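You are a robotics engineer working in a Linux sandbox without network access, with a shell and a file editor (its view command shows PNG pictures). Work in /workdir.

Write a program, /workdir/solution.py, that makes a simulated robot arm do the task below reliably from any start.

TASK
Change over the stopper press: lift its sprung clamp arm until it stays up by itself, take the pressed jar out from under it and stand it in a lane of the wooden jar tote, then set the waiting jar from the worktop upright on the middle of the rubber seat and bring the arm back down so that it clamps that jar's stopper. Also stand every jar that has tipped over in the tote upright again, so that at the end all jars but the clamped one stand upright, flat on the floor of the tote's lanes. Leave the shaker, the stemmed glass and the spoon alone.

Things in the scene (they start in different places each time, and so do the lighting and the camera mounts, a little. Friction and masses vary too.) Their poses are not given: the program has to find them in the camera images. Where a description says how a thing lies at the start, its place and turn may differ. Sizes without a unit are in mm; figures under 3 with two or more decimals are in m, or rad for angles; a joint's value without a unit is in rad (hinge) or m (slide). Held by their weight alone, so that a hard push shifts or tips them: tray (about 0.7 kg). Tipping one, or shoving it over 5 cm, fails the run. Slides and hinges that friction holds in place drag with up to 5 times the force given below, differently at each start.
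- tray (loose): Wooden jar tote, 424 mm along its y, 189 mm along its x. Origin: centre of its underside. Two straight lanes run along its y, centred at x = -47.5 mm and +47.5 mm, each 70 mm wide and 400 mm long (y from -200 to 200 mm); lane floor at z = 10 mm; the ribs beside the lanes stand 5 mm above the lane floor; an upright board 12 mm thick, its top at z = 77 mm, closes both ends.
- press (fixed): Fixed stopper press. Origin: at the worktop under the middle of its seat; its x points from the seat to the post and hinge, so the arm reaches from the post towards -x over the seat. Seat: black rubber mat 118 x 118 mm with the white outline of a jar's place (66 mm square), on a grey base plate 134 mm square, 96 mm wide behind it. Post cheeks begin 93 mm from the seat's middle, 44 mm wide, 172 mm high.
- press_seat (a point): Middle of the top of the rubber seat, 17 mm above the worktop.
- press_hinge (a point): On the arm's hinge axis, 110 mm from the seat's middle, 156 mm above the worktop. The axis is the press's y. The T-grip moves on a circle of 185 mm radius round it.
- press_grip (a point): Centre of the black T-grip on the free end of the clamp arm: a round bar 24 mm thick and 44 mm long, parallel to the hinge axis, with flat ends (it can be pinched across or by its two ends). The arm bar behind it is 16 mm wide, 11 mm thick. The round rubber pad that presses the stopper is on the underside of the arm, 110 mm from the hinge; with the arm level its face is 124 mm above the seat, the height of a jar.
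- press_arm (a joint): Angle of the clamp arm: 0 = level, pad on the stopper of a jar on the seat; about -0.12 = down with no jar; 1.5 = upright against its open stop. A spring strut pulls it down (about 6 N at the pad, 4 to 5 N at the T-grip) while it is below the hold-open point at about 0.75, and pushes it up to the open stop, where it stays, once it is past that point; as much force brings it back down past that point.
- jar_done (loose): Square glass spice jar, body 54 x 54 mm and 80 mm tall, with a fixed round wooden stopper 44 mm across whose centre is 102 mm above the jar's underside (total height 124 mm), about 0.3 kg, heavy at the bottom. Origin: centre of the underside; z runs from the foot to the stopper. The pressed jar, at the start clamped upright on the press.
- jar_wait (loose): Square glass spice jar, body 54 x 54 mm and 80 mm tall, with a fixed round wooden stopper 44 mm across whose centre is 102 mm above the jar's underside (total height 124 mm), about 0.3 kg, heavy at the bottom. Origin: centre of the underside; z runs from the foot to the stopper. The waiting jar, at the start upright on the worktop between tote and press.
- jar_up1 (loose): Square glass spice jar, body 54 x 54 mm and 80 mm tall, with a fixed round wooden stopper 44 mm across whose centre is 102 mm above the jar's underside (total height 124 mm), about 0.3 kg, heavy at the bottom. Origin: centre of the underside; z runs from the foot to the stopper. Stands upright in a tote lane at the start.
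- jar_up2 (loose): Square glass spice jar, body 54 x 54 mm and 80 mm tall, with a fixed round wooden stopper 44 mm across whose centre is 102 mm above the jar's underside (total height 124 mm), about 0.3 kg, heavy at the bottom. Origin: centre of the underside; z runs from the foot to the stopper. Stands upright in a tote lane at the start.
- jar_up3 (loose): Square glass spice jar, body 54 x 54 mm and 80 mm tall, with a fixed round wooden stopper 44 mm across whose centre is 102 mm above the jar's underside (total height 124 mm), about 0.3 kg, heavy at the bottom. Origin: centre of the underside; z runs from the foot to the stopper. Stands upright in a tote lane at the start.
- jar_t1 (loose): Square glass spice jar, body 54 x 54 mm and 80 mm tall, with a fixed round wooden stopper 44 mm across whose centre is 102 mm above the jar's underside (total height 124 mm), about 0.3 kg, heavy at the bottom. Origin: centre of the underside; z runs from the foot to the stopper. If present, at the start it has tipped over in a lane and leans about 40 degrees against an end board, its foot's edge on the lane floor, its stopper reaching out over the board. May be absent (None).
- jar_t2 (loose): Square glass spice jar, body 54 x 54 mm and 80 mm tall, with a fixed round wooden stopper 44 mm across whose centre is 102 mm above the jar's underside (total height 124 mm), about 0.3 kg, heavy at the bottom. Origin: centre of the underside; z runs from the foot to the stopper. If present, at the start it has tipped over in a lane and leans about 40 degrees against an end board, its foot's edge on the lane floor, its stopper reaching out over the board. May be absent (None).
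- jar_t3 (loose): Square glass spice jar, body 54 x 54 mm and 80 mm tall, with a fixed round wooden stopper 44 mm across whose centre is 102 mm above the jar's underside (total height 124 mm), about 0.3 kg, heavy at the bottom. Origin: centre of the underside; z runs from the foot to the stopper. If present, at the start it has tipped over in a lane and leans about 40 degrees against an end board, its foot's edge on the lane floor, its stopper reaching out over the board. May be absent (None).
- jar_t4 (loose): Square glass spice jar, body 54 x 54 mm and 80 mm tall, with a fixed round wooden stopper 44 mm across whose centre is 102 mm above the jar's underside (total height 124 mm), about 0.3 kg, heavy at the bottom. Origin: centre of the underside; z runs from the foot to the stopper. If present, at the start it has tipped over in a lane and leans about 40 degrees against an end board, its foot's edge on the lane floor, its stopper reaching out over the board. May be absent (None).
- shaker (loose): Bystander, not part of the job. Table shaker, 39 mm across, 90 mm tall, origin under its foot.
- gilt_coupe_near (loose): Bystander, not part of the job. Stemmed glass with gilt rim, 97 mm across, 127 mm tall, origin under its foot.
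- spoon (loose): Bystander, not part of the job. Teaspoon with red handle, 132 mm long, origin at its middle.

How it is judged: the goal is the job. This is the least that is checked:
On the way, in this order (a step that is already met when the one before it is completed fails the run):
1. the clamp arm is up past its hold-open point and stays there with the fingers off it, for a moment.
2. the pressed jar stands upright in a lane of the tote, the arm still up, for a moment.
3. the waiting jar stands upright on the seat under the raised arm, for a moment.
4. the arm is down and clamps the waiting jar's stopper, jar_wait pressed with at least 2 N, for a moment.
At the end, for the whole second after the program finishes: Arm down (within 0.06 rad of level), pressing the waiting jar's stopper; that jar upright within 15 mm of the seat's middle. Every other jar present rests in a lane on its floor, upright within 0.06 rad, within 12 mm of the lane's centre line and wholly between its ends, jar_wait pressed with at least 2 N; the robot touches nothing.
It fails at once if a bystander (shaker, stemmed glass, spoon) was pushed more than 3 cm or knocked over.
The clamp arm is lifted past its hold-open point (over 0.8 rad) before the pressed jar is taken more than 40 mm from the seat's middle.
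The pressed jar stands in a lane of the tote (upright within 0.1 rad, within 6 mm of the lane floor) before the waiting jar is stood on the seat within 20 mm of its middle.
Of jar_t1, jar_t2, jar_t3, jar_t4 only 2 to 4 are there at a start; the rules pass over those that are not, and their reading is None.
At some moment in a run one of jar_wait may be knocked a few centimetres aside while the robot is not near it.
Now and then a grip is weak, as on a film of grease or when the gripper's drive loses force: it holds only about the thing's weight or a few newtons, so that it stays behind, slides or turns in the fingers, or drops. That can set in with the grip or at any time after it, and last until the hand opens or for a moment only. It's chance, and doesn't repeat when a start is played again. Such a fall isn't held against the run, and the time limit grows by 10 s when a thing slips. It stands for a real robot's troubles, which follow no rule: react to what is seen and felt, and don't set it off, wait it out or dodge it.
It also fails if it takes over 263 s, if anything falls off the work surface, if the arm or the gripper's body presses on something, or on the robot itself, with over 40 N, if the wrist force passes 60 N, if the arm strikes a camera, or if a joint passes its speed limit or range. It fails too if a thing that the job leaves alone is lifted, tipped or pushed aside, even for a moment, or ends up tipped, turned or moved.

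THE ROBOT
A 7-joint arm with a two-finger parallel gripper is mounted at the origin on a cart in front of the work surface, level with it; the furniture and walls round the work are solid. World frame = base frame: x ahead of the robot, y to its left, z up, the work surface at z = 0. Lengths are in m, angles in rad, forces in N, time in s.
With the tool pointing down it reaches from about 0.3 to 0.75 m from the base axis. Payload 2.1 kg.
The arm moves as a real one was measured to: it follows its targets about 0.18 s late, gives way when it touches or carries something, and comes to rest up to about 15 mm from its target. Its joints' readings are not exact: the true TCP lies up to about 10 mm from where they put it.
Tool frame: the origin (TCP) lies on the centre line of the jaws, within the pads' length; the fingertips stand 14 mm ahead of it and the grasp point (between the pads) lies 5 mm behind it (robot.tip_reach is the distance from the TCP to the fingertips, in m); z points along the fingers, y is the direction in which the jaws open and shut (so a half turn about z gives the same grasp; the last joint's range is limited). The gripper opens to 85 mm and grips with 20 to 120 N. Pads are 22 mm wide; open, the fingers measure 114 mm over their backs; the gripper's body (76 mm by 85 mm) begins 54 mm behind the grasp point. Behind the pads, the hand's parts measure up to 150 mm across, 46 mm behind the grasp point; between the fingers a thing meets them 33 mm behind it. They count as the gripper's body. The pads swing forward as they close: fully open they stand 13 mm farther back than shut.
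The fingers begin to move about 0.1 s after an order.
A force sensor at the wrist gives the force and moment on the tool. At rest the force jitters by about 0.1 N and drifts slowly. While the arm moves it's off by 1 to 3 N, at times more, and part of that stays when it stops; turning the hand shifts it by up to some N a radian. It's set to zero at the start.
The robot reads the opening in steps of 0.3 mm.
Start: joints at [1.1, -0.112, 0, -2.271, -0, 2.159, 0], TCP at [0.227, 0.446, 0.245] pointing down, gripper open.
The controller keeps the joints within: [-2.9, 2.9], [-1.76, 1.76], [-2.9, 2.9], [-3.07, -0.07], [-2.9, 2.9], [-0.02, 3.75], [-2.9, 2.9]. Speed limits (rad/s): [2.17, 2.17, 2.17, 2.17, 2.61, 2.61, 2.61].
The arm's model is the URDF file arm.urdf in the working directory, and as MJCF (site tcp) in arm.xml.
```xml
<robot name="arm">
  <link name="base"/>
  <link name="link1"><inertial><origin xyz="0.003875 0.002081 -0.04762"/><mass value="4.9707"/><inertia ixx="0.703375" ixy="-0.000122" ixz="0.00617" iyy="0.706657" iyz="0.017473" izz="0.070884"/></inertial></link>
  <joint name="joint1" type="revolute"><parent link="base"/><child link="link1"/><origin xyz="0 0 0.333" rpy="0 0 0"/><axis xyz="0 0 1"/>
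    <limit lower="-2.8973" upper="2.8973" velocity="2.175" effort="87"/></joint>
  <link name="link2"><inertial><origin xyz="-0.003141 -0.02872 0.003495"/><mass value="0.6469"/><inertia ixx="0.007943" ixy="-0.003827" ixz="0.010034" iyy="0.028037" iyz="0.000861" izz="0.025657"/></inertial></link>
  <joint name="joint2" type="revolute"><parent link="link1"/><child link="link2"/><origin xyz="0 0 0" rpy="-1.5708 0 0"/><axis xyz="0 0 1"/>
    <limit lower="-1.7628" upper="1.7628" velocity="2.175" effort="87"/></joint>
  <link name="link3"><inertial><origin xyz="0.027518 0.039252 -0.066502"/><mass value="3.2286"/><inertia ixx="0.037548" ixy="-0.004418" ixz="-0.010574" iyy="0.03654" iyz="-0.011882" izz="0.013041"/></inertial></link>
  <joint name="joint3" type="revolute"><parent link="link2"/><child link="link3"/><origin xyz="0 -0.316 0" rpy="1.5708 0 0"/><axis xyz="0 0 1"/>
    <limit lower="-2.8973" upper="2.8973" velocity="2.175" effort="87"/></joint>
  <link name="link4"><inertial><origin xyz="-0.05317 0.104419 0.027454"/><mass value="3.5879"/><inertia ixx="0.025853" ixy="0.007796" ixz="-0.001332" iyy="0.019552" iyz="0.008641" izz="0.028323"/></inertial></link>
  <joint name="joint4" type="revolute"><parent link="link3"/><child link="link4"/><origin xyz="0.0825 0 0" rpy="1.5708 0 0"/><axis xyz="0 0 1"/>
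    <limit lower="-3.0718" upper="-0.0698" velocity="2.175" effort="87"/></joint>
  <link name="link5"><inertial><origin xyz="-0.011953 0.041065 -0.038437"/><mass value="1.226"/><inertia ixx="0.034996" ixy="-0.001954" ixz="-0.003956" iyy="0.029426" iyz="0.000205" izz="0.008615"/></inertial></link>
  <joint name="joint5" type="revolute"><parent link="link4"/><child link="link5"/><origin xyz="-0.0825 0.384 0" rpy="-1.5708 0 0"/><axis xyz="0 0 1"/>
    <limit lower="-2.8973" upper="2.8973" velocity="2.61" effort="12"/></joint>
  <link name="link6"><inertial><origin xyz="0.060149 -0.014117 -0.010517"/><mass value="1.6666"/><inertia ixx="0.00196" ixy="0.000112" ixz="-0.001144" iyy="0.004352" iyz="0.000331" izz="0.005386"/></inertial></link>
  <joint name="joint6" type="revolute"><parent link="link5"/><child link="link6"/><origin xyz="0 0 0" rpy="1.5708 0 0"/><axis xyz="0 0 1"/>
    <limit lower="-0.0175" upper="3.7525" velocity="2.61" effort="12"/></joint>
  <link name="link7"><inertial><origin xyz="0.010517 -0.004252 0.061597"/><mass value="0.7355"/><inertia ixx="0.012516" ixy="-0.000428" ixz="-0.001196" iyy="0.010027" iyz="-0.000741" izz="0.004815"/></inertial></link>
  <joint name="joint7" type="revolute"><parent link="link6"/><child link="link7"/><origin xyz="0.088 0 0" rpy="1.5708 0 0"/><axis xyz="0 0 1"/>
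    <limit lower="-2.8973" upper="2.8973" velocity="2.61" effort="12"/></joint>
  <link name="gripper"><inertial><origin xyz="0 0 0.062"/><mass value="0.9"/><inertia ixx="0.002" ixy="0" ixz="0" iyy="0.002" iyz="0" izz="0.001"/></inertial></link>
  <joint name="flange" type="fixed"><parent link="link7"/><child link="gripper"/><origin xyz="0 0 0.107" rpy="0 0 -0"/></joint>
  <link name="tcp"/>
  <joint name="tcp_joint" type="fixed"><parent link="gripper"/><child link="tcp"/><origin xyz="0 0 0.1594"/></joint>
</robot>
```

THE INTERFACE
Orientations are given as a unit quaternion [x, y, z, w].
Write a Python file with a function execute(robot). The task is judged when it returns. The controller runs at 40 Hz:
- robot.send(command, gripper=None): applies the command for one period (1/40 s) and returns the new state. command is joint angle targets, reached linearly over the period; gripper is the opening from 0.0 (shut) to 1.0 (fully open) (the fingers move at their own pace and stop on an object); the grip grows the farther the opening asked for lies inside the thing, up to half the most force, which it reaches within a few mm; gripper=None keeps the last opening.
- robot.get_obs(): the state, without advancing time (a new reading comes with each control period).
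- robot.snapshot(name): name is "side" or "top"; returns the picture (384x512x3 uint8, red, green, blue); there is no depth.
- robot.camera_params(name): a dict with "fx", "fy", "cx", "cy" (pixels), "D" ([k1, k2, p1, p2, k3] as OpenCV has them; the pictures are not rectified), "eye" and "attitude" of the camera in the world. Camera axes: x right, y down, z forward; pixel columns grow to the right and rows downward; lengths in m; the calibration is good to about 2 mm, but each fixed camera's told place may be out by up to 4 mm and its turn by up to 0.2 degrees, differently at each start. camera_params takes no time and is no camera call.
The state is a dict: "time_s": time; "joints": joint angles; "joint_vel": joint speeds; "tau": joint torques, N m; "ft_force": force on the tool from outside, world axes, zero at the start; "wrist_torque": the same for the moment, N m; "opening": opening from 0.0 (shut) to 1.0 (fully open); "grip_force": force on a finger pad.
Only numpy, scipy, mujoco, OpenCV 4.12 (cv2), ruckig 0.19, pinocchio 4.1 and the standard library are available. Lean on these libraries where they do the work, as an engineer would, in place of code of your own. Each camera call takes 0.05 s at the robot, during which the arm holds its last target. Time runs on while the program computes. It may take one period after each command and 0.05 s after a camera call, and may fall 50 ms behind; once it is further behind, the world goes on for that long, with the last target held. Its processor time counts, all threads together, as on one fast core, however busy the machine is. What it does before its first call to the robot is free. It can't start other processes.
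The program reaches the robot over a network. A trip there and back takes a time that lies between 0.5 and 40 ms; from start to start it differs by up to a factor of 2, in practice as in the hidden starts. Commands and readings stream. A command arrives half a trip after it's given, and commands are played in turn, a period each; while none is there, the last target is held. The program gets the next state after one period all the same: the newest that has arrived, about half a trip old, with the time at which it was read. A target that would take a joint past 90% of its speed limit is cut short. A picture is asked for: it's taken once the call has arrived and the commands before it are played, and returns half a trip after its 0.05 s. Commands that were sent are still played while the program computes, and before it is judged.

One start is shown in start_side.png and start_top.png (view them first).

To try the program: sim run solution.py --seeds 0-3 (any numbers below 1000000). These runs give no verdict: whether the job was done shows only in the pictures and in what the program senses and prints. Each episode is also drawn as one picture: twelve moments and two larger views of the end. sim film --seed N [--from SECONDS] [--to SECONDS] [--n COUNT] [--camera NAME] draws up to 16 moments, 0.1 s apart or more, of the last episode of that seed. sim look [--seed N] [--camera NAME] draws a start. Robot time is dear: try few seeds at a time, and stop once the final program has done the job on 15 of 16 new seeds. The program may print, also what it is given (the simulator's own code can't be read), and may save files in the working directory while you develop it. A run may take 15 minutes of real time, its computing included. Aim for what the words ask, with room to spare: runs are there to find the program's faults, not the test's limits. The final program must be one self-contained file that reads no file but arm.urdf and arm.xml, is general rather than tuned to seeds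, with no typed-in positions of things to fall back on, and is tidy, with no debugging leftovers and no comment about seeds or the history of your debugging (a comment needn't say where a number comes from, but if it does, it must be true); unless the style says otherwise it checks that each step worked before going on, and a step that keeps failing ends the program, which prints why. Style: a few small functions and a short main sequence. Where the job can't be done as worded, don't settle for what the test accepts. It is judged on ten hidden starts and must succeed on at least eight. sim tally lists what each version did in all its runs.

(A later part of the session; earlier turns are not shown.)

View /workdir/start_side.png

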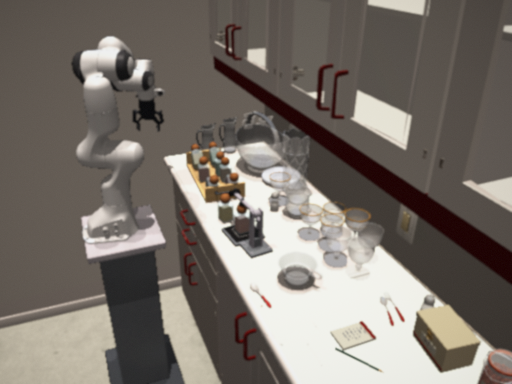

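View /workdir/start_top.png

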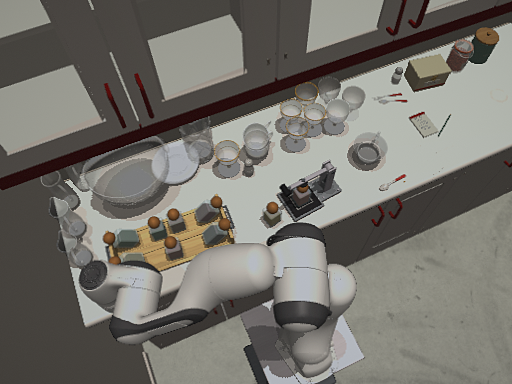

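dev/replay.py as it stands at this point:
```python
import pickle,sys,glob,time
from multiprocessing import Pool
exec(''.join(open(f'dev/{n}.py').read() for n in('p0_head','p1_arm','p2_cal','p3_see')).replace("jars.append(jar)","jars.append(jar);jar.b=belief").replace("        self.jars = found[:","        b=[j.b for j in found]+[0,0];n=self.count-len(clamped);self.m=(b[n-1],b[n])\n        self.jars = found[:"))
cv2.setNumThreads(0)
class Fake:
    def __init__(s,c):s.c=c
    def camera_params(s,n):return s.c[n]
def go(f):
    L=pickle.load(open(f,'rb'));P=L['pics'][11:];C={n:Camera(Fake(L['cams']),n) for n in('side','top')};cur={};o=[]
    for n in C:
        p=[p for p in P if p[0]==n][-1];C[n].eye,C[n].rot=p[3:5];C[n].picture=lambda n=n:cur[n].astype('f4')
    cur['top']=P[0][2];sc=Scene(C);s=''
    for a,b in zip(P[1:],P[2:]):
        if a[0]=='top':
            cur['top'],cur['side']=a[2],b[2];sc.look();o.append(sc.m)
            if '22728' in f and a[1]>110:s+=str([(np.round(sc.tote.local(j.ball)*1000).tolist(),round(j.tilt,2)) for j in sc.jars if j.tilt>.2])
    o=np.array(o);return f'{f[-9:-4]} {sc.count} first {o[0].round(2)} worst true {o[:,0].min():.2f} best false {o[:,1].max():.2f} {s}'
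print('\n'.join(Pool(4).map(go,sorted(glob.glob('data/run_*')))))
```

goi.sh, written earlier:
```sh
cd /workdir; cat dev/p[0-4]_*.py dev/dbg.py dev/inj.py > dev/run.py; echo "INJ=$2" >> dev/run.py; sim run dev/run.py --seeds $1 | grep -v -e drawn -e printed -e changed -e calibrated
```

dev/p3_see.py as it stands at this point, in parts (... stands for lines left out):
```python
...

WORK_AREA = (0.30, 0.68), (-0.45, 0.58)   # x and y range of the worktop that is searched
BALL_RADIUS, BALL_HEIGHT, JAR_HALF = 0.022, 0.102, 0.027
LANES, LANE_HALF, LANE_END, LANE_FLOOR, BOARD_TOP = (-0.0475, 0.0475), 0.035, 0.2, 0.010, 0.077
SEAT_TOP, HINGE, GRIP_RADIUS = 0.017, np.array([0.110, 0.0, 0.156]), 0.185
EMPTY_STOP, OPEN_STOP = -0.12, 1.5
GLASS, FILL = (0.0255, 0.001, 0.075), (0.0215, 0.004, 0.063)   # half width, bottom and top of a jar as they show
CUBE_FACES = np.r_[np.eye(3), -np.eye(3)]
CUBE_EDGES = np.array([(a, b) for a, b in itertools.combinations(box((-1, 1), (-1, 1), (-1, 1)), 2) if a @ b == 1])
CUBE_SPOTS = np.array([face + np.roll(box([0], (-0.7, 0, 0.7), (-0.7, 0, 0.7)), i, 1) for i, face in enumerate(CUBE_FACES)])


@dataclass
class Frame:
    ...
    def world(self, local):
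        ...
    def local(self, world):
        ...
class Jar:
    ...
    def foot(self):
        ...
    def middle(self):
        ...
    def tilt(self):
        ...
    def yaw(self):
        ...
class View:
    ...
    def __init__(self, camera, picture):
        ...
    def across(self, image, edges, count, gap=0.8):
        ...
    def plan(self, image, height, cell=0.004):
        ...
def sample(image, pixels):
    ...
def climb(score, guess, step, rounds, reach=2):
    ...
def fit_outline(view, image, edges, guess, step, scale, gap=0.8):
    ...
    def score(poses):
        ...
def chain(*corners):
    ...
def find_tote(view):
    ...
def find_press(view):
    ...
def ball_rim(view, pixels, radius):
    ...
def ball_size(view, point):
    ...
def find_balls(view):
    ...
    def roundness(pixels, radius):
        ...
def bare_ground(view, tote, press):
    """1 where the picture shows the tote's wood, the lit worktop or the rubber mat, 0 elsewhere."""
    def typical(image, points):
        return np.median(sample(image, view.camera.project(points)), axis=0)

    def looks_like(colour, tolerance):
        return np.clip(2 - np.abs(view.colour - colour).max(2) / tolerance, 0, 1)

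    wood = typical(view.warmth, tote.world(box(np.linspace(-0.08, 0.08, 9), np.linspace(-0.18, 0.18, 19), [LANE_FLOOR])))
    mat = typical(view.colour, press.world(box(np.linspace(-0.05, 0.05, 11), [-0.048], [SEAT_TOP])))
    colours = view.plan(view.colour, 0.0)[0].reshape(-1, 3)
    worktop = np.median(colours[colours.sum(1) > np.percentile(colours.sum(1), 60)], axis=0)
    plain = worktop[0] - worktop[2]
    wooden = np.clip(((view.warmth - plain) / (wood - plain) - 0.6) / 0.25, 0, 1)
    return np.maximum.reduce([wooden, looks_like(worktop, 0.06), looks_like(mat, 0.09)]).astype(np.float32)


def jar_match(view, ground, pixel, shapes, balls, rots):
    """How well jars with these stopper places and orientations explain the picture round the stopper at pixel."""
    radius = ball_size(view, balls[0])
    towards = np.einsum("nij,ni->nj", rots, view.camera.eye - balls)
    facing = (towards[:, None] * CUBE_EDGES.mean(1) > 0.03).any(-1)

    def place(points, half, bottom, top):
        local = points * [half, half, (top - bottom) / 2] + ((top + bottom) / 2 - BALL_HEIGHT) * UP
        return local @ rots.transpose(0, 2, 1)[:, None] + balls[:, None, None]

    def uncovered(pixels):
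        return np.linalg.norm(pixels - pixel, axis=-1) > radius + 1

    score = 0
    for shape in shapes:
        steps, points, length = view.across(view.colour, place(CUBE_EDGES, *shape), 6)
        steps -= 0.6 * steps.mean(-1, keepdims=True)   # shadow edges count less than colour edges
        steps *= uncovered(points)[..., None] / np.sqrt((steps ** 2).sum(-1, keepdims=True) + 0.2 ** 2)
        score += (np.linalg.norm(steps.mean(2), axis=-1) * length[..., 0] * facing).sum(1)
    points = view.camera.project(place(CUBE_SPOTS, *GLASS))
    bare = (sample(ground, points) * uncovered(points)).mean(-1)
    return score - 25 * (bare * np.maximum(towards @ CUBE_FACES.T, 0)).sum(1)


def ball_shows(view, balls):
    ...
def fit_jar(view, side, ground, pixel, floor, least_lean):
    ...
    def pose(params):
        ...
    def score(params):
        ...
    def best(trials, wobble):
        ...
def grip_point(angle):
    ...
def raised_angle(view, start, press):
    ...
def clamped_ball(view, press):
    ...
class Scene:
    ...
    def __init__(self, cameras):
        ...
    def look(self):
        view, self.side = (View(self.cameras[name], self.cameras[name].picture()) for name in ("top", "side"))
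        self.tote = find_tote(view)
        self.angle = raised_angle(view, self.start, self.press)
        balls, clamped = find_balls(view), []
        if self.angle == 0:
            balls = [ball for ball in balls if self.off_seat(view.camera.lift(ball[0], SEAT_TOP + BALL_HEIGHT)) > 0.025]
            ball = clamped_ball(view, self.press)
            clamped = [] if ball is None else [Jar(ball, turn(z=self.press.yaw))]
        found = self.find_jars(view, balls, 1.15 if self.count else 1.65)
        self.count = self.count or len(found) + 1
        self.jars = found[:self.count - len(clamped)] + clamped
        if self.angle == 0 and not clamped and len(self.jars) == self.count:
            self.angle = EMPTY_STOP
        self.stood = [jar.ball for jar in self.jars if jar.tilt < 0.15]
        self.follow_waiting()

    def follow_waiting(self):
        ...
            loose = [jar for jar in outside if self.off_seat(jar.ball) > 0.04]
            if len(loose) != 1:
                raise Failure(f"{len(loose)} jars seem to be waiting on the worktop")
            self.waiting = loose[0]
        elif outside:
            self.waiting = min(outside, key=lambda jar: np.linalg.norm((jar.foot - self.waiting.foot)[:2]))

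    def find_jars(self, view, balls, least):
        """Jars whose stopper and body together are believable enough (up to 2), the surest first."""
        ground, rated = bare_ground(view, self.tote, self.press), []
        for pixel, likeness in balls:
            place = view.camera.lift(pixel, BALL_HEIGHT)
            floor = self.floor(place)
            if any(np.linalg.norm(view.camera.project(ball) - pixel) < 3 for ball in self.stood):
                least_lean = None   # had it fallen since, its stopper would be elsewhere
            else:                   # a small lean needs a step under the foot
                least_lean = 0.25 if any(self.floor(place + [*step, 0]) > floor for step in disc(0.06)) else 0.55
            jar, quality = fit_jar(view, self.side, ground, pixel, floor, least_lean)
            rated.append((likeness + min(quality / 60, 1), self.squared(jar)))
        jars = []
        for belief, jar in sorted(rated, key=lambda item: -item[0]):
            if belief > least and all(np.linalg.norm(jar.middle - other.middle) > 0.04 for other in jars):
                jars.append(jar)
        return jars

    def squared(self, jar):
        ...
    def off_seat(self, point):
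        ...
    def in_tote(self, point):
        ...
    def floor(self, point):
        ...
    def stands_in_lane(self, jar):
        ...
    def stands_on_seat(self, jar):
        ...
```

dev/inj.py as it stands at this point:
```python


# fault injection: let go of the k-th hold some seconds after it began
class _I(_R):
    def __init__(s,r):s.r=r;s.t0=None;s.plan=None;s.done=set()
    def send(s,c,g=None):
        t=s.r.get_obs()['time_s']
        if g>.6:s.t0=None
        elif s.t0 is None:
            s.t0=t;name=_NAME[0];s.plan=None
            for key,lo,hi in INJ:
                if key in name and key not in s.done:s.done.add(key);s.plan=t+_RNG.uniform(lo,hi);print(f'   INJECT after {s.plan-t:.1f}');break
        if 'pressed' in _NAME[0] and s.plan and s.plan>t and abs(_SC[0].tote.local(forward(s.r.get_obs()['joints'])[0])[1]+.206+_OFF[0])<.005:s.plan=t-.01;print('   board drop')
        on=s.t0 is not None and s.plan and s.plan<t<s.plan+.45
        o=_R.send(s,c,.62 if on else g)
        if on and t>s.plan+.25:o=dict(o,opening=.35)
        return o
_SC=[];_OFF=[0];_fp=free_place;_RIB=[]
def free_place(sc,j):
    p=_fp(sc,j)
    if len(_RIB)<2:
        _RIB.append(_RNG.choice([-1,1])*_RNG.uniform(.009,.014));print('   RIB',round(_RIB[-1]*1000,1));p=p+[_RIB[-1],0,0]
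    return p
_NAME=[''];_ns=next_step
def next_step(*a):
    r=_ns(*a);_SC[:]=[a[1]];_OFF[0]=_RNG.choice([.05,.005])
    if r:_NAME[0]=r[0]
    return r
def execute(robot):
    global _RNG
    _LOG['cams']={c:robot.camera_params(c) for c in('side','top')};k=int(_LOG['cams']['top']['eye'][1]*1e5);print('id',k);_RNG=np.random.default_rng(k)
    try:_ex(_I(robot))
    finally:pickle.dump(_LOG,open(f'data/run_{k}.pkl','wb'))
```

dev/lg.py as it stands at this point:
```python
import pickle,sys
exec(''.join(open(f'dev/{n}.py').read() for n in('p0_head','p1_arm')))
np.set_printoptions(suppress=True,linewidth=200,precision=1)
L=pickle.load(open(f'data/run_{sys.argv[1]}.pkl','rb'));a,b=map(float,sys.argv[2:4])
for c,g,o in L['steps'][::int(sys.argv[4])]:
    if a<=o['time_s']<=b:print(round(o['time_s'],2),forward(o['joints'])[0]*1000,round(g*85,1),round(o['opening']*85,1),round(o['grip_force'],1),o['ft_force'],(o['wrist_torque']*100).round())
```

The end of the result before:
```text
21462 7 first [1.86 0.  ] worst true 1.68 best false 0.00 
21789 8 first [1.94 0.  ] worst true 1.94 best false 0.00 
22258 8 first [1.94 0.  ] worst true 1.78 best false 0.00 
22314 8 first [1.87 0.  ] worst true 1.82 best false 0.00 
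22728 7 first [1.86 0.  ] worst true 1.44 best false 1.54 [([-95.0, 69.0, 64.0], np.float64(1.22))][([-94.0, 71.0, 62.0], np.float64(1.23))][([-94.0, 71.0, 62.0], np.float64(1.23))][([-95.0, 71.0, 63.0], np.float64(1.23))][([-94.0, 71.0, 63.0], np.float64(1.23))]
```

```bash
cd /workdir; python - <<'E'
exec(open('dev/ed.py').read())
sub('dev/p3_see.py',("            rated.append((likeness + min(quality / 60, 1), self.squared(jar)))","            hollow = sample(ground, view.camera.project(jar.middle + 0.015 * CUBE_SPOTS @ jar.rot.T)).mean()\n            rated.append((likeness + min(quality / 60, 1) - 0.6 * hollow, self.squared(jar)))"))
E
OMP_NUM_THREADS=1 python dev/replay.py
```

```text
multiprocessing.pool.RemoteTraceback: 
"""
Traceback (most recent call last):
  File "/workdir/dev/replay.py", line 15, in go
    cur['top'],cur['side']=a[2],b[2];sc.look();o.append(sc.m)
                                     ~~~~~~~^^
  File "<string>", line 651, in look
  File "<string>", line 659, in follow_waiting
Failure: 0 jars seem to be waiting on the worktop
"""

The above exception was the direct cause of the following exception:

Traceback (most recent call last):
  File "/workdir/dev/replay.py", line 18, in <module>
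    print('\n'.join(Pool(4).map(go,sorted(glob.glob('data/run_*')))))
                    ~~~~~~~~~~~^^^^^^^^^^^^^^^^^^^^^^^^^^^^^^^^^^^^
Failure: 0 jars seem to be waiting on the worktop
```

```bash
cd /workdir; python - <<'E'
exec(open('dev/ed.py').read())
sub('dev/p3_see.py',("jar.middle + 0.015 * CUBE_SPOTS @ jar.rot.T","jar.foot + (0.013 * CUBE_SPOTS + 0.025 * UP) @ jar.rot.T"),
("    wooden = np.clip(((view.warmth - plain) / (wood - plain) - 0.6) / 0.25, 0, 1)\n",
"""    outline = view.camera.project(tote.world(box((-0.1, 0.1), (-0.215, 0.215), (0, BOARD_TOP))))
    within = cv2.fillConvexPoly(np.zeros_like(view.warmth), cv2.convexHull(outline.astype(np.int32)), 1)
    wooden = within * np.clip(((view.warmth - plain) / (wood - plain) - 0.6) / 0.25, 0, 1)
"""))
E
OMP_NUM_THREADS=1 python dev/replay.py
```

```text
19346 9 first [1.85 0.  ] worst true 1.80 best false 0.00 
19664 6 first [1.86 0.  ] worst true 1.75 best false 1.66 
20053 9 first [1.75 0.  ] worst true 1.75 best false 0.00 
20113 9 first [1.81 0.  ] worst true 1.80 best false 0.00 
20409 7 first [1.86 0.  ] worst true 1.86 best false 0.00 
20490 7 first [1.8 0. ] worst true 1.80 best false 0.00 
20554 7 first [1.78 0.  ] worst true 1.78 best false 0.00 
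20788 9 first [1.77 0.  ] worst true 1.77 best false 0.00 
20917 8 first [1.68 0.  ] worst true 1.68 best false 0.00 
20970 8 first [1.83 0.  ] worst true 1.83 best false 0.00 
20987 9 first [1.82 0.  ] worst true 1.82 best false 0.00 
21098 7 first [1.8 0. ] worst true 1.77 best false 0.00 
21197 8 first [1.83 0.  ] worst true 1.74 best false 0.00 
21334 8 first [1.81 0.  ] worst true 1.79 best false 0.00 
21443 7 first [1.84 0.  ] worst true 1.84 best false 0.00 
21462 7 first [1.77 0.  ] worst true 1.68 best false 0.00 
21789 8 first [1.84 0.  ] worst true 1.83 best false 0.00 
22258 6 first [1.81 0.  ] worst true 1.81 best false 1.81 
22314 8 first [1.78 0.  ] worst true 1.77 best false 0.00 
22728 7 first [1.8 0. ] worst true 1.36 best false 1.30 [([-52.0, -58.0, 41.0], np.float64(1.53))][([-53.0, -57.0, 41.0], np.float64(1.53))][([-54.0, -57.0, 41.0], np.float64(1.53))][([-53.0, -58.0, 40.0], np.float64(1.54))][([-52.0, -58.0, 40.0], np.float64(1.54))]
```

```bash
cd /workdir; python - <<'E'
exec(open('dev/ed.py').read())
f='dev/p3_see.py'
between(f,"    outline = view.camera.project(tote.world(box((-0.1","def jar_match",'''    wooden = np.clip(((view.warmth - plain) / (wood - plain) - 0.6) / 0.25, 0, 1)
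    return np.maximum.reduce([looks_like(worktop, 0.06), wooden * within(tote, 0.1, 0.215, BOARD_TOP),
                              looks_like(mat, 0.09) * within(press, 0.06, 0.06, SEAT_TOP)]).astype(np.float32)


''')
sub(f,("    wood = typical(",'''    def within(frame, x, y, z):
        outline = view.camera.project(frame.world(box((-x, x), (-y, y), (0, z))))
        return cv2.fillConvexPoly(np.zeros_like(view.warmth), cv2.convexHull(outline.astype(np.int32)), 1)

    wood = typical('''),
("self.find_jars(view, balls, 1.15 if self.count else 1.65)","self.find_jars(view, [ball for ball in balls if self.count or ball[1] > SURE])"),
('''def find_jars(self, view, balls, least):
        """Jars whose stopper and body together are believable enough (up to 2), the surest first."""''','''def find_jars(self, view, balls):
        """The jars under these stoppers, the surest first. A doubtful stopper needs a believable body."""'''),
("likeness + min(quality / 60, 1) - 0.6 * hollow","likeness + (1 if likeness > SURE else min(quality / 60, 1) - 0.6 * hollow)"),("belief > least and","belief > 1.1 and"),
("CUBE_FACES = ","SURE = 0.73   # likeness above which a stopper is beyond doubt\nCUBE_FACES = "))
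E
OMP_NUM_THREADS=1 python dev/replay.py | awk '{print}' | cut -c1-120; sed -i 's/if len(_RIB)<2/if 0/' dev/inj.py; sh dev/goi.sh 25,28,29,30 "[('pressed',20,21)]"
```

```text
19346 9 first [1.93 0.  ] worst true 1.88 best false 0.00 
19664 7 first [1.92 0.  ] worst true 1.92 best false 0.00 
20053 9 first [1.88 0.  ] worst true 1.88 best false 0.00 
20113 9 first [1.92 0.  ] worst true 1.90 best false 0.00 
20409 7 first [1.95 0.  ] worst true 1.95 best false 0.00 
20490 7 first [1.91 0.  ] worst true 1.90 best false 0.00 
20554 7 first [1.89 0.  ] worst true 1.81 best false 0.00 
20788 9 first [1.92 0.  ] worst true 1.92 best false 0.00 
20917 8 first [1.97 0.  ] worst true 1.97 best false 0.00 
20970 8 first [1.93 0.  ] worst true 1.91 best false 0.00 
20987 9 first [1.94 0.  ] worst true 1.92 best false 0.00 
21098 7 first [1.96 0.  ] worst true 1.95 best false 0.00 
21197 8 first [1.95 0.  ] worst true 1.95 best false 0.00 
21334 8 first [1.91 0.  ] worst true 1.90 best false 0.00 
21443 7 first [1.94 0.  ] worst true 1.93 best false 0.00 
21462 7 first [1.86 0.  ] worst true 1.68 best false 0.00 
21789 8 first [1.94 0.  ] worst true 1.94 best false 0.00 
22258 8 first [1.94 0.  ] worst true 1.78 best false 0.00 
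22314 8 first [1.87 0.  ] worst true 1.82 best false 0.00 
22728 7 first [1.86 0.  ] worst true 1.36 best false 1.30 [([-52.0, -58.0, 41.0], np.float64(1.53))][([-53.0, -57.0, 41.
seed 25: ran (162.43 s, 3.62 s of it while the program computed)
  peaks (forces smoothed over 0.04 s; joint_speed as a share of its limit): {'wrist_N': 10.67, 'joint_speed': 0.65}
    id 22728
       a=0.00 n=7 T(489,198) N(-4,124,t0.83,y0.00) N(2,3,t0.02,y-0.07) F(0,41,t0.01,y-0.04) F(1,-44,t0.01,y0.06) F(-3,-126,t0.77,y0.00) W(-148,67,t0.00,y-0.32) D(-2,-1,t0.00,y0.00)
     19.6 s: stand up the far right jar in the tote
       plan [[0.531, 0.063, 0.034], [0.534, 0.077, 0.034]] [ 1.  -0.   0.2] [ 0.2  0.4 -0.9] [ 0.2 -0.3 -0.9] 0.77
       landed [ 0.9 -0.1  5. ] 41.1 2.8
       a=0.00 n=7 T(489,198) F(-1,-123,t0.02,y0.00)
     37.2 s: stand up the near left jar in the tote
       plan [[0.44, 0.332, 0.034], [0.444, 0.323, 0.034]] [ 1. -0.  0.] [-0.  -0.4 -0.9] [ 0.   0.4 -0.9] 0.81
       landed [0.1 0.3 4.4] 41.1 2.0
       a=0.00 n=7 T(489,198) N(1,123,t0.02,y0.06)
     52.5 s: lift the clamp arm
       a=1.50 n=7 T(489,198) 
     68.2 s: take the pressed jar to the tote
       plan [[0.434, -0.242, 0.099], [0.38, -0.097, 0.099], [0.438, 0.047, 0.099]] [1. 0. 0.] [ 0.  0. -1.] [ 0. -0. -1.] 0.0
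       INJECT after 20.4
       board drop
             the jar slipped out
       a=1.50 n=7 T(489,198) N(2,13,t0.01,y0.24) N(42,-137,t1.46,y0.03) F(5,-43,t0.06,y0.02) F(3,-123,t0.05,y-0.03)
     82.7 s: stand up the near right jar in the tote
       plan [[0.48, 0.096, 0.112], [0.44, 0.133, 0.112]] [ 0.9 -0.1  0.3] [ 0.3  0.2 -0.9] [ 0.   0.4 -0.9] 0.12
       landed [ 2.   1.  13.2] 40.8 2.2
       a=1.50 n=7 T(489,197) N(-11,-74,t0.09,y0.06) F(10,-43,t0.02,y0.06)
    103.8 s: stand up the near right jar in the tote
       plan [[0.429, 0.124, 0.034], [0.44, 0.125, 0.034]] [1. 0. 0.] [ 0.  0. -1.] [ 0.1 -0.  -1. ] 0.09
       landed [1.8 0.5 5. ] 41.1 3.0
       a=1.50 n=7 T(489,197) N(0,-75,t0.02,y-0.02)
    116.2 s: stand up the far right jar in the tote
       plan [[0.545, 0.153, 0.034], [0.535, 0.154, 0.034]] [1.  0.  0.1] [ 0.1  0.  -1. ] [ 0.1 -0.  -1. ] 0.0
       landed [0.8 0.2 2. ] 41.1 0.7
       a=1.50 n=7 T(489,197) F(-2,-41,t0.02,y-0.03)
    128.7 s: set the waiting jar on the seat
       plan [[0.473, -0.086, 0.036], [0.436, -0.244, 0.036]] [1. 0. 0.] [ 0.  0. -1.] [ 0.  0. -1.] 0.0
       landed [-0.3  0.   1.4] 41.3 5.5
       a=1.50 n=7 T(489,198) W(-2,0,t0.00,y-0.02)
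    144.6 s: bring the clamp arm down
       a=0.00 n=7 T(489,198) 
    160.5 s: done, 6 jars stand in the tote and the waiting jar is clamped
seed 28: ran (143.68 s, 2.57 s of it while the program computed)
  peaks (forces smoothed over 0.04 s; joint_speed as a share of its limit): {'wrist_N': 11.38, 'joint_speed': 0.65}
    id 21182
       a=0.00 n=9 T(483,239) N(1,130,t0.70,y0.00) N(-1,3,t0.03,y0.00) N(-3,-127,t0.71,y0.00) F(-1,130,t0.71,y0.00) F(-4,45,t0.01,y0.04) F(-3,-41,t0.01,y-0.04) F(-3,-126,t0.74,y0.00) W(-150,85,t0.00,y-0.31) D(2,4,t0.00,y0.00)
     19.8 s: stand up the far right jar in the tote
       plan [[0.514, 0.102, 0.034], [0.519, 0.119, 0.034]] [ 1.  -0.1  0. ] [ 0.   0.4 -0.9] [-0.  -0.3 -0.9] 0.74
       landed [ 0.4 -0.6  5.6] 40.8 3.1
       a=0.00 n=9 T(483,240) N(-4,2,t0.01,y0.01) F(-2,-121,t0.01,y0.03)
     36.0 s: stand up the near right jar in the tote
       plan [[0.42, 0.111, 0.034], [0.429, 0.17, 0.034]] [ 1.  -0.1  0. ] [ 0.   0.2 -1. ] [-0.1 -0.5 -0.9] 0.72
       landed [1.1 0.5 4.2] 41.1 3.5
       a=0.00 n=9 T(483,240) N(-1,2,t0.03,y-0.00) N(-1,-78,t0.00,y-0.04) W(-185,33,t0.00,y-0.28)
     51.3 s: stand up the far left jar in the tote
       plan [[0.542, 0.37, 0.034], [0.542, 0.363, 0.034]] [ 1.  -0.1  0.1] [ 0.1 -0.4 -0.9] [ 0.1  0.3 -0.9] 0.71
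       landed [ 0.6 -0.3  5.8] 41.1 2.1
       a=0.00 n=9 T(483,240) F(1,126,t0.01,y0.08)
     66.0 s: stand up the near left jar in the tote
       plan [[0.45, 0.379, 0.034], [0.448, 0.374, 0.034]] [ 1.  -0.1  0. ] [-0.  -0.2 -1. ] [ 0.   0.5 -0.9] 0.7
       landed [0.2 0.4 1.5] 41.1 1.0
       a=0.00 n=9 T(483,240) N(1,131,t0.01,y0.10)
     80.7 s: lift the clamp arm
       a=1.50 n=9 T(483,240) 
     96.4 s: take the pressed jar to the tote
       plan [[0.454, -0.236, 0.143], [0.422, 0.093, 0.143]] [1. 0. 0.] [ 0.  0. -1.] [ 0. -0. -1.] 0.0
       INJECT after 20.8
       board drop
             the jar slipped out
       a=1.50 n=9 T(483,240) N(-1,7,t0.06,y0.09) N(3,-52,t0.03,y-0.02) N(-4,-111,t0.03,y-0.02)
    110.4 s: set the waiting jar on the seat
       plan [[0.436, -0.048, 0.036], [0.451, -0.235, 0.036]] [1. 0. 0.] [ 0.  0. -1.] [ 0.  0. -1.] 0.0
       landed [-0.1  0.4  0.8] 41.1 5.9
       a=1.50 n=9 T(483,240) W(-2,-0,t0.00,y0.01)
    126.1 s: bring the clamp arm down
       a=0.00 n=9 T(483,240) 
    141.9 s: done, 8 jars stand in the tote and the waiting jar is clamped
seed 29: ran (112.98 s, 2.34 s of it while the program computed)
  peaks (forces smoothed over 0.04 s; joint_speed as a share of its limit): {'wrist_N': 11.2, 'joint_speed': 0.65}
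    id 21078
       a=0.00 n=9 T(464,249) N(-4,126,t0.79,y0.00) N(1,-0,t0.01,y0.03) N(2,-127,t0.72,y0.00) F(-5,127,t0.74,y0.00) F(0,46,t0.01,y0.04) F(1,-42,t0.01,y-0.05) F(-2,-124,t0.80,y0.00) W(-188,39,t0.00,y-0.49) D(-3,-1,t0.00,y-0.00)
     19.7 s: stand up the far right jar in the tote
       plan [[0.503, 0.114, 0.034], [0.506, 0.129, 0.034]] [ 1.  -0.1  0. ] [ 0.   0.4 -0.9] [-0.  -0.4 -0.9] 0.8
       landed [-0.2 -0.3  5. ] 41.1 2.7
       a=0.00 n=9 T(463,250) F(-2,-124,t0.01,y-0.13)
     36.0 s: stand up the near right jar in the tote
       plan [[0.412, 0.117, 0.034], [0.413, 0.176, 0.034]] [ 1.  -0.1  0. ] [ 0.   0.2 -1. ] [-0.  -0.5 -0.9] 0.72
       landed [1.4 0.6 2.4] 41.1 2.8
       a=0.00 n=9 T(464,250) N(-2,-77,t0.01,y-0.06) W(-250,18,t0.00,y-0.41)
     51.2 s: stand up the far left jar in the tote
       plan [[0.513, 0.381, 0.034], [0.517, 0.373, 0.034]] [ 1.  -0.1  0. ] [-0.  -0.4 -0.9] [ 0.   0.3 -0.9] 0.74
       landed [0.5 0.5 2.9] 41.1 1.7
       a=0.00 n=9 T(463,250) F(-1,126,t0.01,y0.08)
     66.4 s: stand up the near left jar in the tote
       plan [[0.418, 0.385, 0.034], [0.422, 0.378, 0.034]] [ 1.  -0.1  0. ] [-0.  -0.4 -0.9] [ 0.   0.4 -0.9] 0.79
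       landed [0.3 0.3 3.5] 41.1 1.6
       a=0.00 n=9 T(463,250) N(1,126,t0.01,y0.15)
     81.7 s: lift the clamp arm
       a=1.49 n=9 T(463,249) F(-2,-119,t0.03,y0.00)
     97.4 s: take the pressed jar to the tote
       plan [[0.441, -0.244, 0.143], [0.409, 0.1, 0.143]] [1. 0. 0.] [ 0.  0. -1.] [ 0. -0. -1.] 0.0
       INJECT after 20.8
       board drop
             the jar slipped out
       a=1.49 n=8 T(463,249) N(2,3,t0.05,y0.06) N(0,-58,t0.01,y-0.05) F(-2,-124,t0.01,y-0.13)
    stopped: a jar is no longer to be seen
seed 30: ran (146.44 s, 2.55 s of it while the program computed)
  peaks (forces smoothed over 0.04 s; joint_speed as a share of its limit): {'wrist_N': 10.73, 'joint_speed': 0.65}
    id 21641
       a=0.00 n=9 T(477,277) N(-3,123,t0.83,y0.00) N(0,2,t0.00,y-0.01) N(-1,-127,t0.74,y0.00) F(-5,127,t0.75,y0.00) F(-1,34,t0.01,y0.02) F(-2,-40,t0.02,y-0.04) F(-0,-123,t0.81,y0.00) W(-171,5,t0.00,y0.21) D(1,2,t0.00,y0.00)
     19.7 s: stand up the near right jar in the tote
       plan [[0.431, 0.142, 0.034], [0.431, 0.202, 0.034]] [1. 0. 0.] [-0.   0.4 -0.9] [ 0.  -0.3 -0.9] 0.74
       landed [1.3 0.9 3.3] 41.1 2.7
       a=0.00 n=9 T(477,277) N(-0,-76,t0.03,y-0.10)
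     35.9 s: stand up the far right jar in the tote
       plan [[0.527, 0.145, 0.034], [0.527, 0.162, 0.034]] [1. 0. 0.] [-0.   0.4 -0.9] [ 0.  -0.4 -0.9] 0.81
       landed [-0.8 -0.8  4. ] 41.1 4.6
       a=0.00 n=9 T(477,277) F(-4,-120,t0.01,y-0.13)
     51.8 s: stand up the near left jar in the tote
       plan [[0.425, 0.408, 0.034], [0.428, 0.398, 0.034]] [1. 0. 0.] [ 0.  -0.4 -0.9] [-0.   0.4 -0.9] 0.83
       landed [0.1 0.5 4.3] 41.1 2.2
       a=0.00 n=9 T(477,277) N(-2,126,t0.02,y0.02)
     67.3 s: stand up the far left jar in the tote
       plan [[0.517, 0.412, 0.034], [0.523, 0.403, 0.034]] [1. 0. 0.] [ 0.  -0.2 -1. ] [-0.   0.5 -0.8] 0.76
       landed [-0.5  0.3  5.3] 41.1 3.2
       a=0.00 n=9 T(477,277) F(-0,125,t0.01,y0.08)
     82.3 s: lift the clamp arm
       a=1.50 n=9 T(477,277) 
     98.1 s: take the pressed jar to the tote
       plan [[0.489, -0.28, 0.099], [0.428, -0.179, 0.099], [0.432, 0.124, 0.099]] [1. 0. 0.] [ 0.  0. -1.] [ 0.  0. -1.] 0.0
       INJECT after 20.4
       board drop
             the jar slipped out
       a=1.50 n=9 T(477,277) N(0,8,t0.04,y0.06) N(1,-53,t0.04,y0.01) N(-1,-106,t0.01,y0.08)
    112.7 s: set the waiting jar on the seat
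       plan [[0.507, -0.109, 0.036], [0.489, -0.279, 0.036]] [1. 0. 0.] [ 0.  0. -1.] [ 0. -0. -1.] 0.0
       landed [-0.  -0.2  1.1] 41.1 2.7
       a=1.50 n=9 T(477,277) W(1,-1,t0.00,y-0.04)
    128.8 s: bring the clamp arm down
       a=0.00 n=9 T(477,277) 
    144.8 s: done, 8 jars stand in the tote and the waiting jar is clamped
4 run
```

```bash
cd /workdir; python - <<'E'
import pickle,numpy as np,cv2
T=[]
for k in(21078,21182):
    P=pickle.load(open(f'data/run_{k}.pkl','rb'))['pics'];g=lambda n:[p for p in P if p[0]==n][-1][2][...,::-1]
    T.append(np.hstack([cv2.resize(g('top')[150:310,100:340],None,fx=4,fy=4,interpolation=cv2.INTER_CUBIC),cv2.resize(g('side')[120:280,150:310],None,fx=4,fy=4,interpolation=cv2.INTER_CUBIC)]))
cv2.imwrite('/tmp/a.png',np.vstack(T))
E
```

View /tmp/a.png

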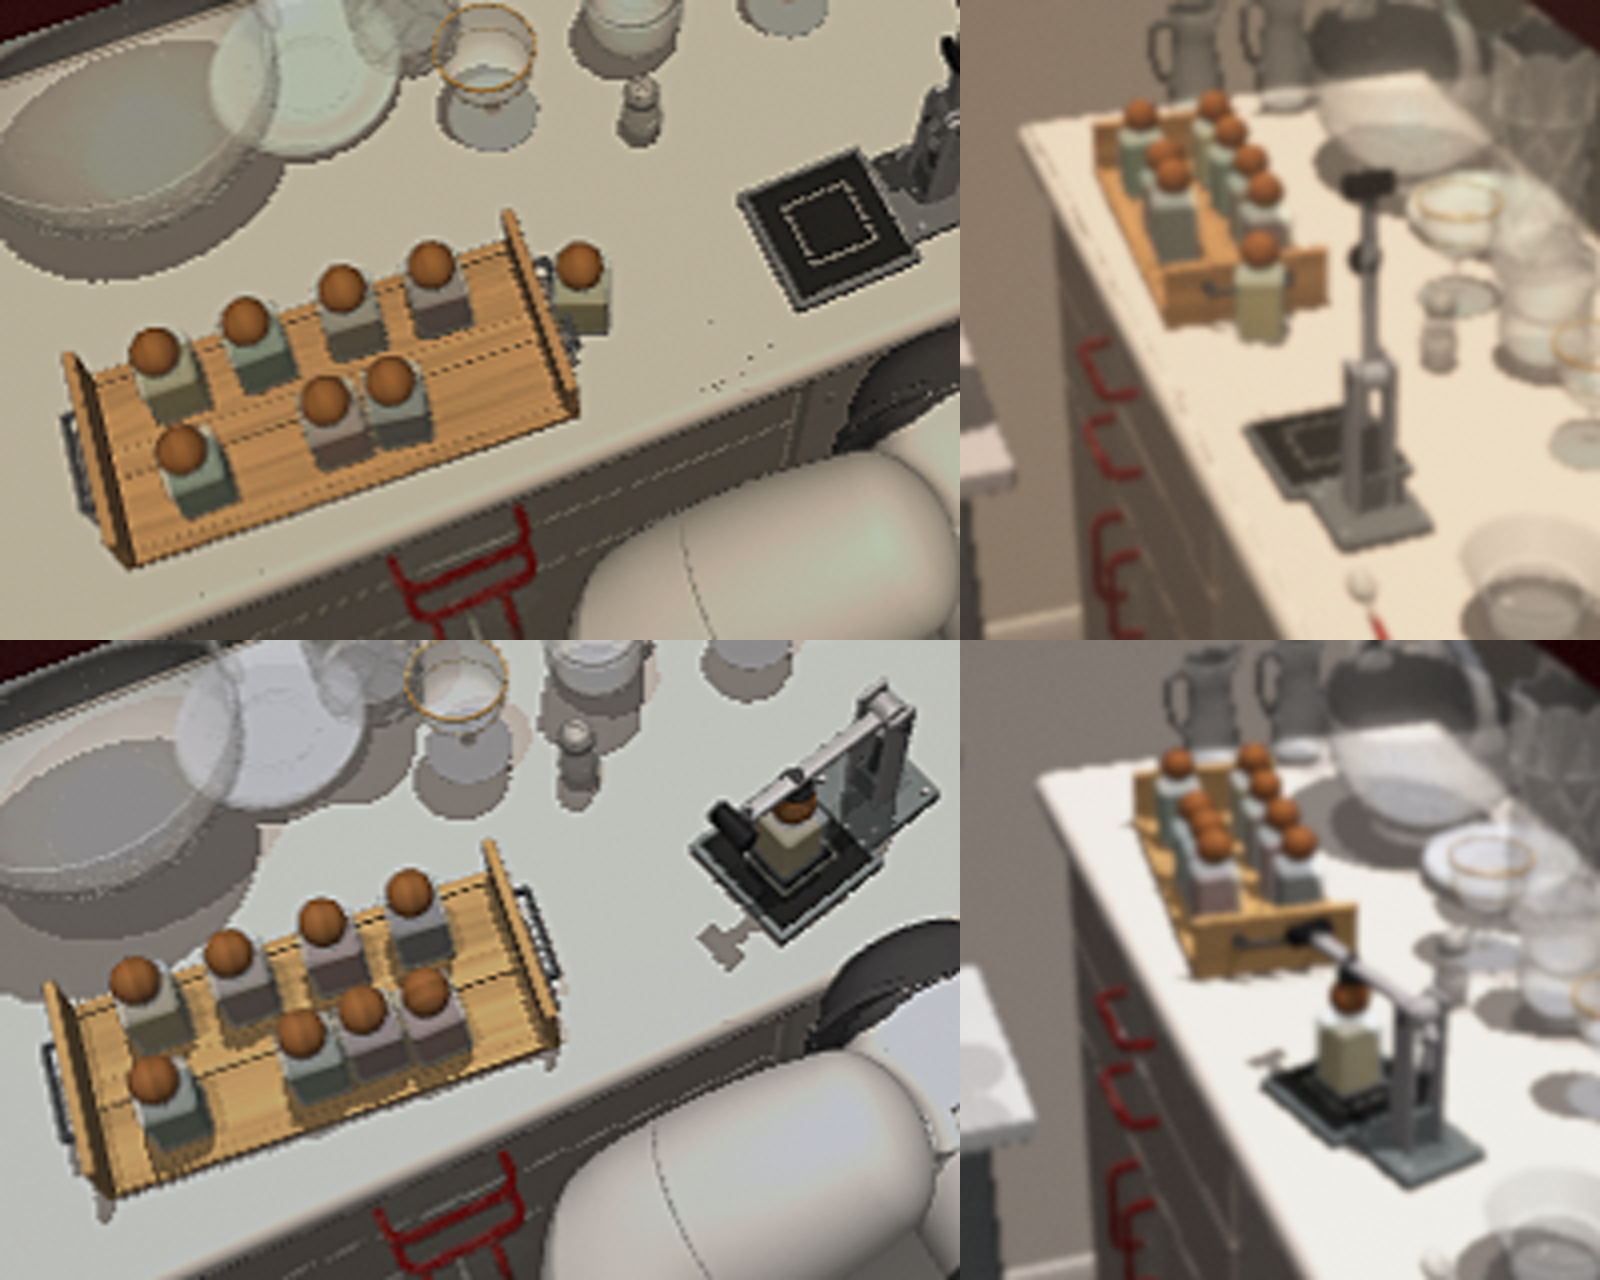

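```bash
cd /workdir; cat > dev/by.py <<'E'
import pickle,sys,glob,os
exec(''.join(open(f'dev/{n}.py').read() for n in('p0_head','p1_arm','p2_cal','p3_see')))
class Fake:
    def __init__(s,c):s.c=c
    def camera_params(s,n):return s.c[n]
T=[];A=[]
for f in sorted(glob.glob('data/run_*'),key=os.path.getmtime)[-int(sys.argv[1]):]:
    L=pickle.load(open(f,'rb'));P=[p for p in L['pics'][11:] if p[0]=='top'];c=Camera(Fake(L['cams']),'top');c.eye,c.rot=P[0][3:5]
    X,Y=np.meshgrid(np.arange(.9,.3,-.003),np.arange(.75,-.68,-.003),indexing='ij');u=c.project(np.stack([X,Y,0*X],-1))
    a,b=[sample(p[2].astype('f4'),u) for p in(P[0],P[-1])];d=np.abs(a-b).max(2)>14
    o=b[...,::-1].copy();o[d]=o[d]*.5+[0,0,127];cv2.putText(o,f[-9:-4],(2,195),0,.5,(255,255,0));T.append(o)
while len(T)%4:T.append(T[0]*0)
cv2.imwrite('/tmp/a.png',np.vstack([np.hstack(T[i:i+4]) for i in range(0,len(T),4)]).astype('u1'))
E
python dev/by.py 24
```

View /tmp/a.png

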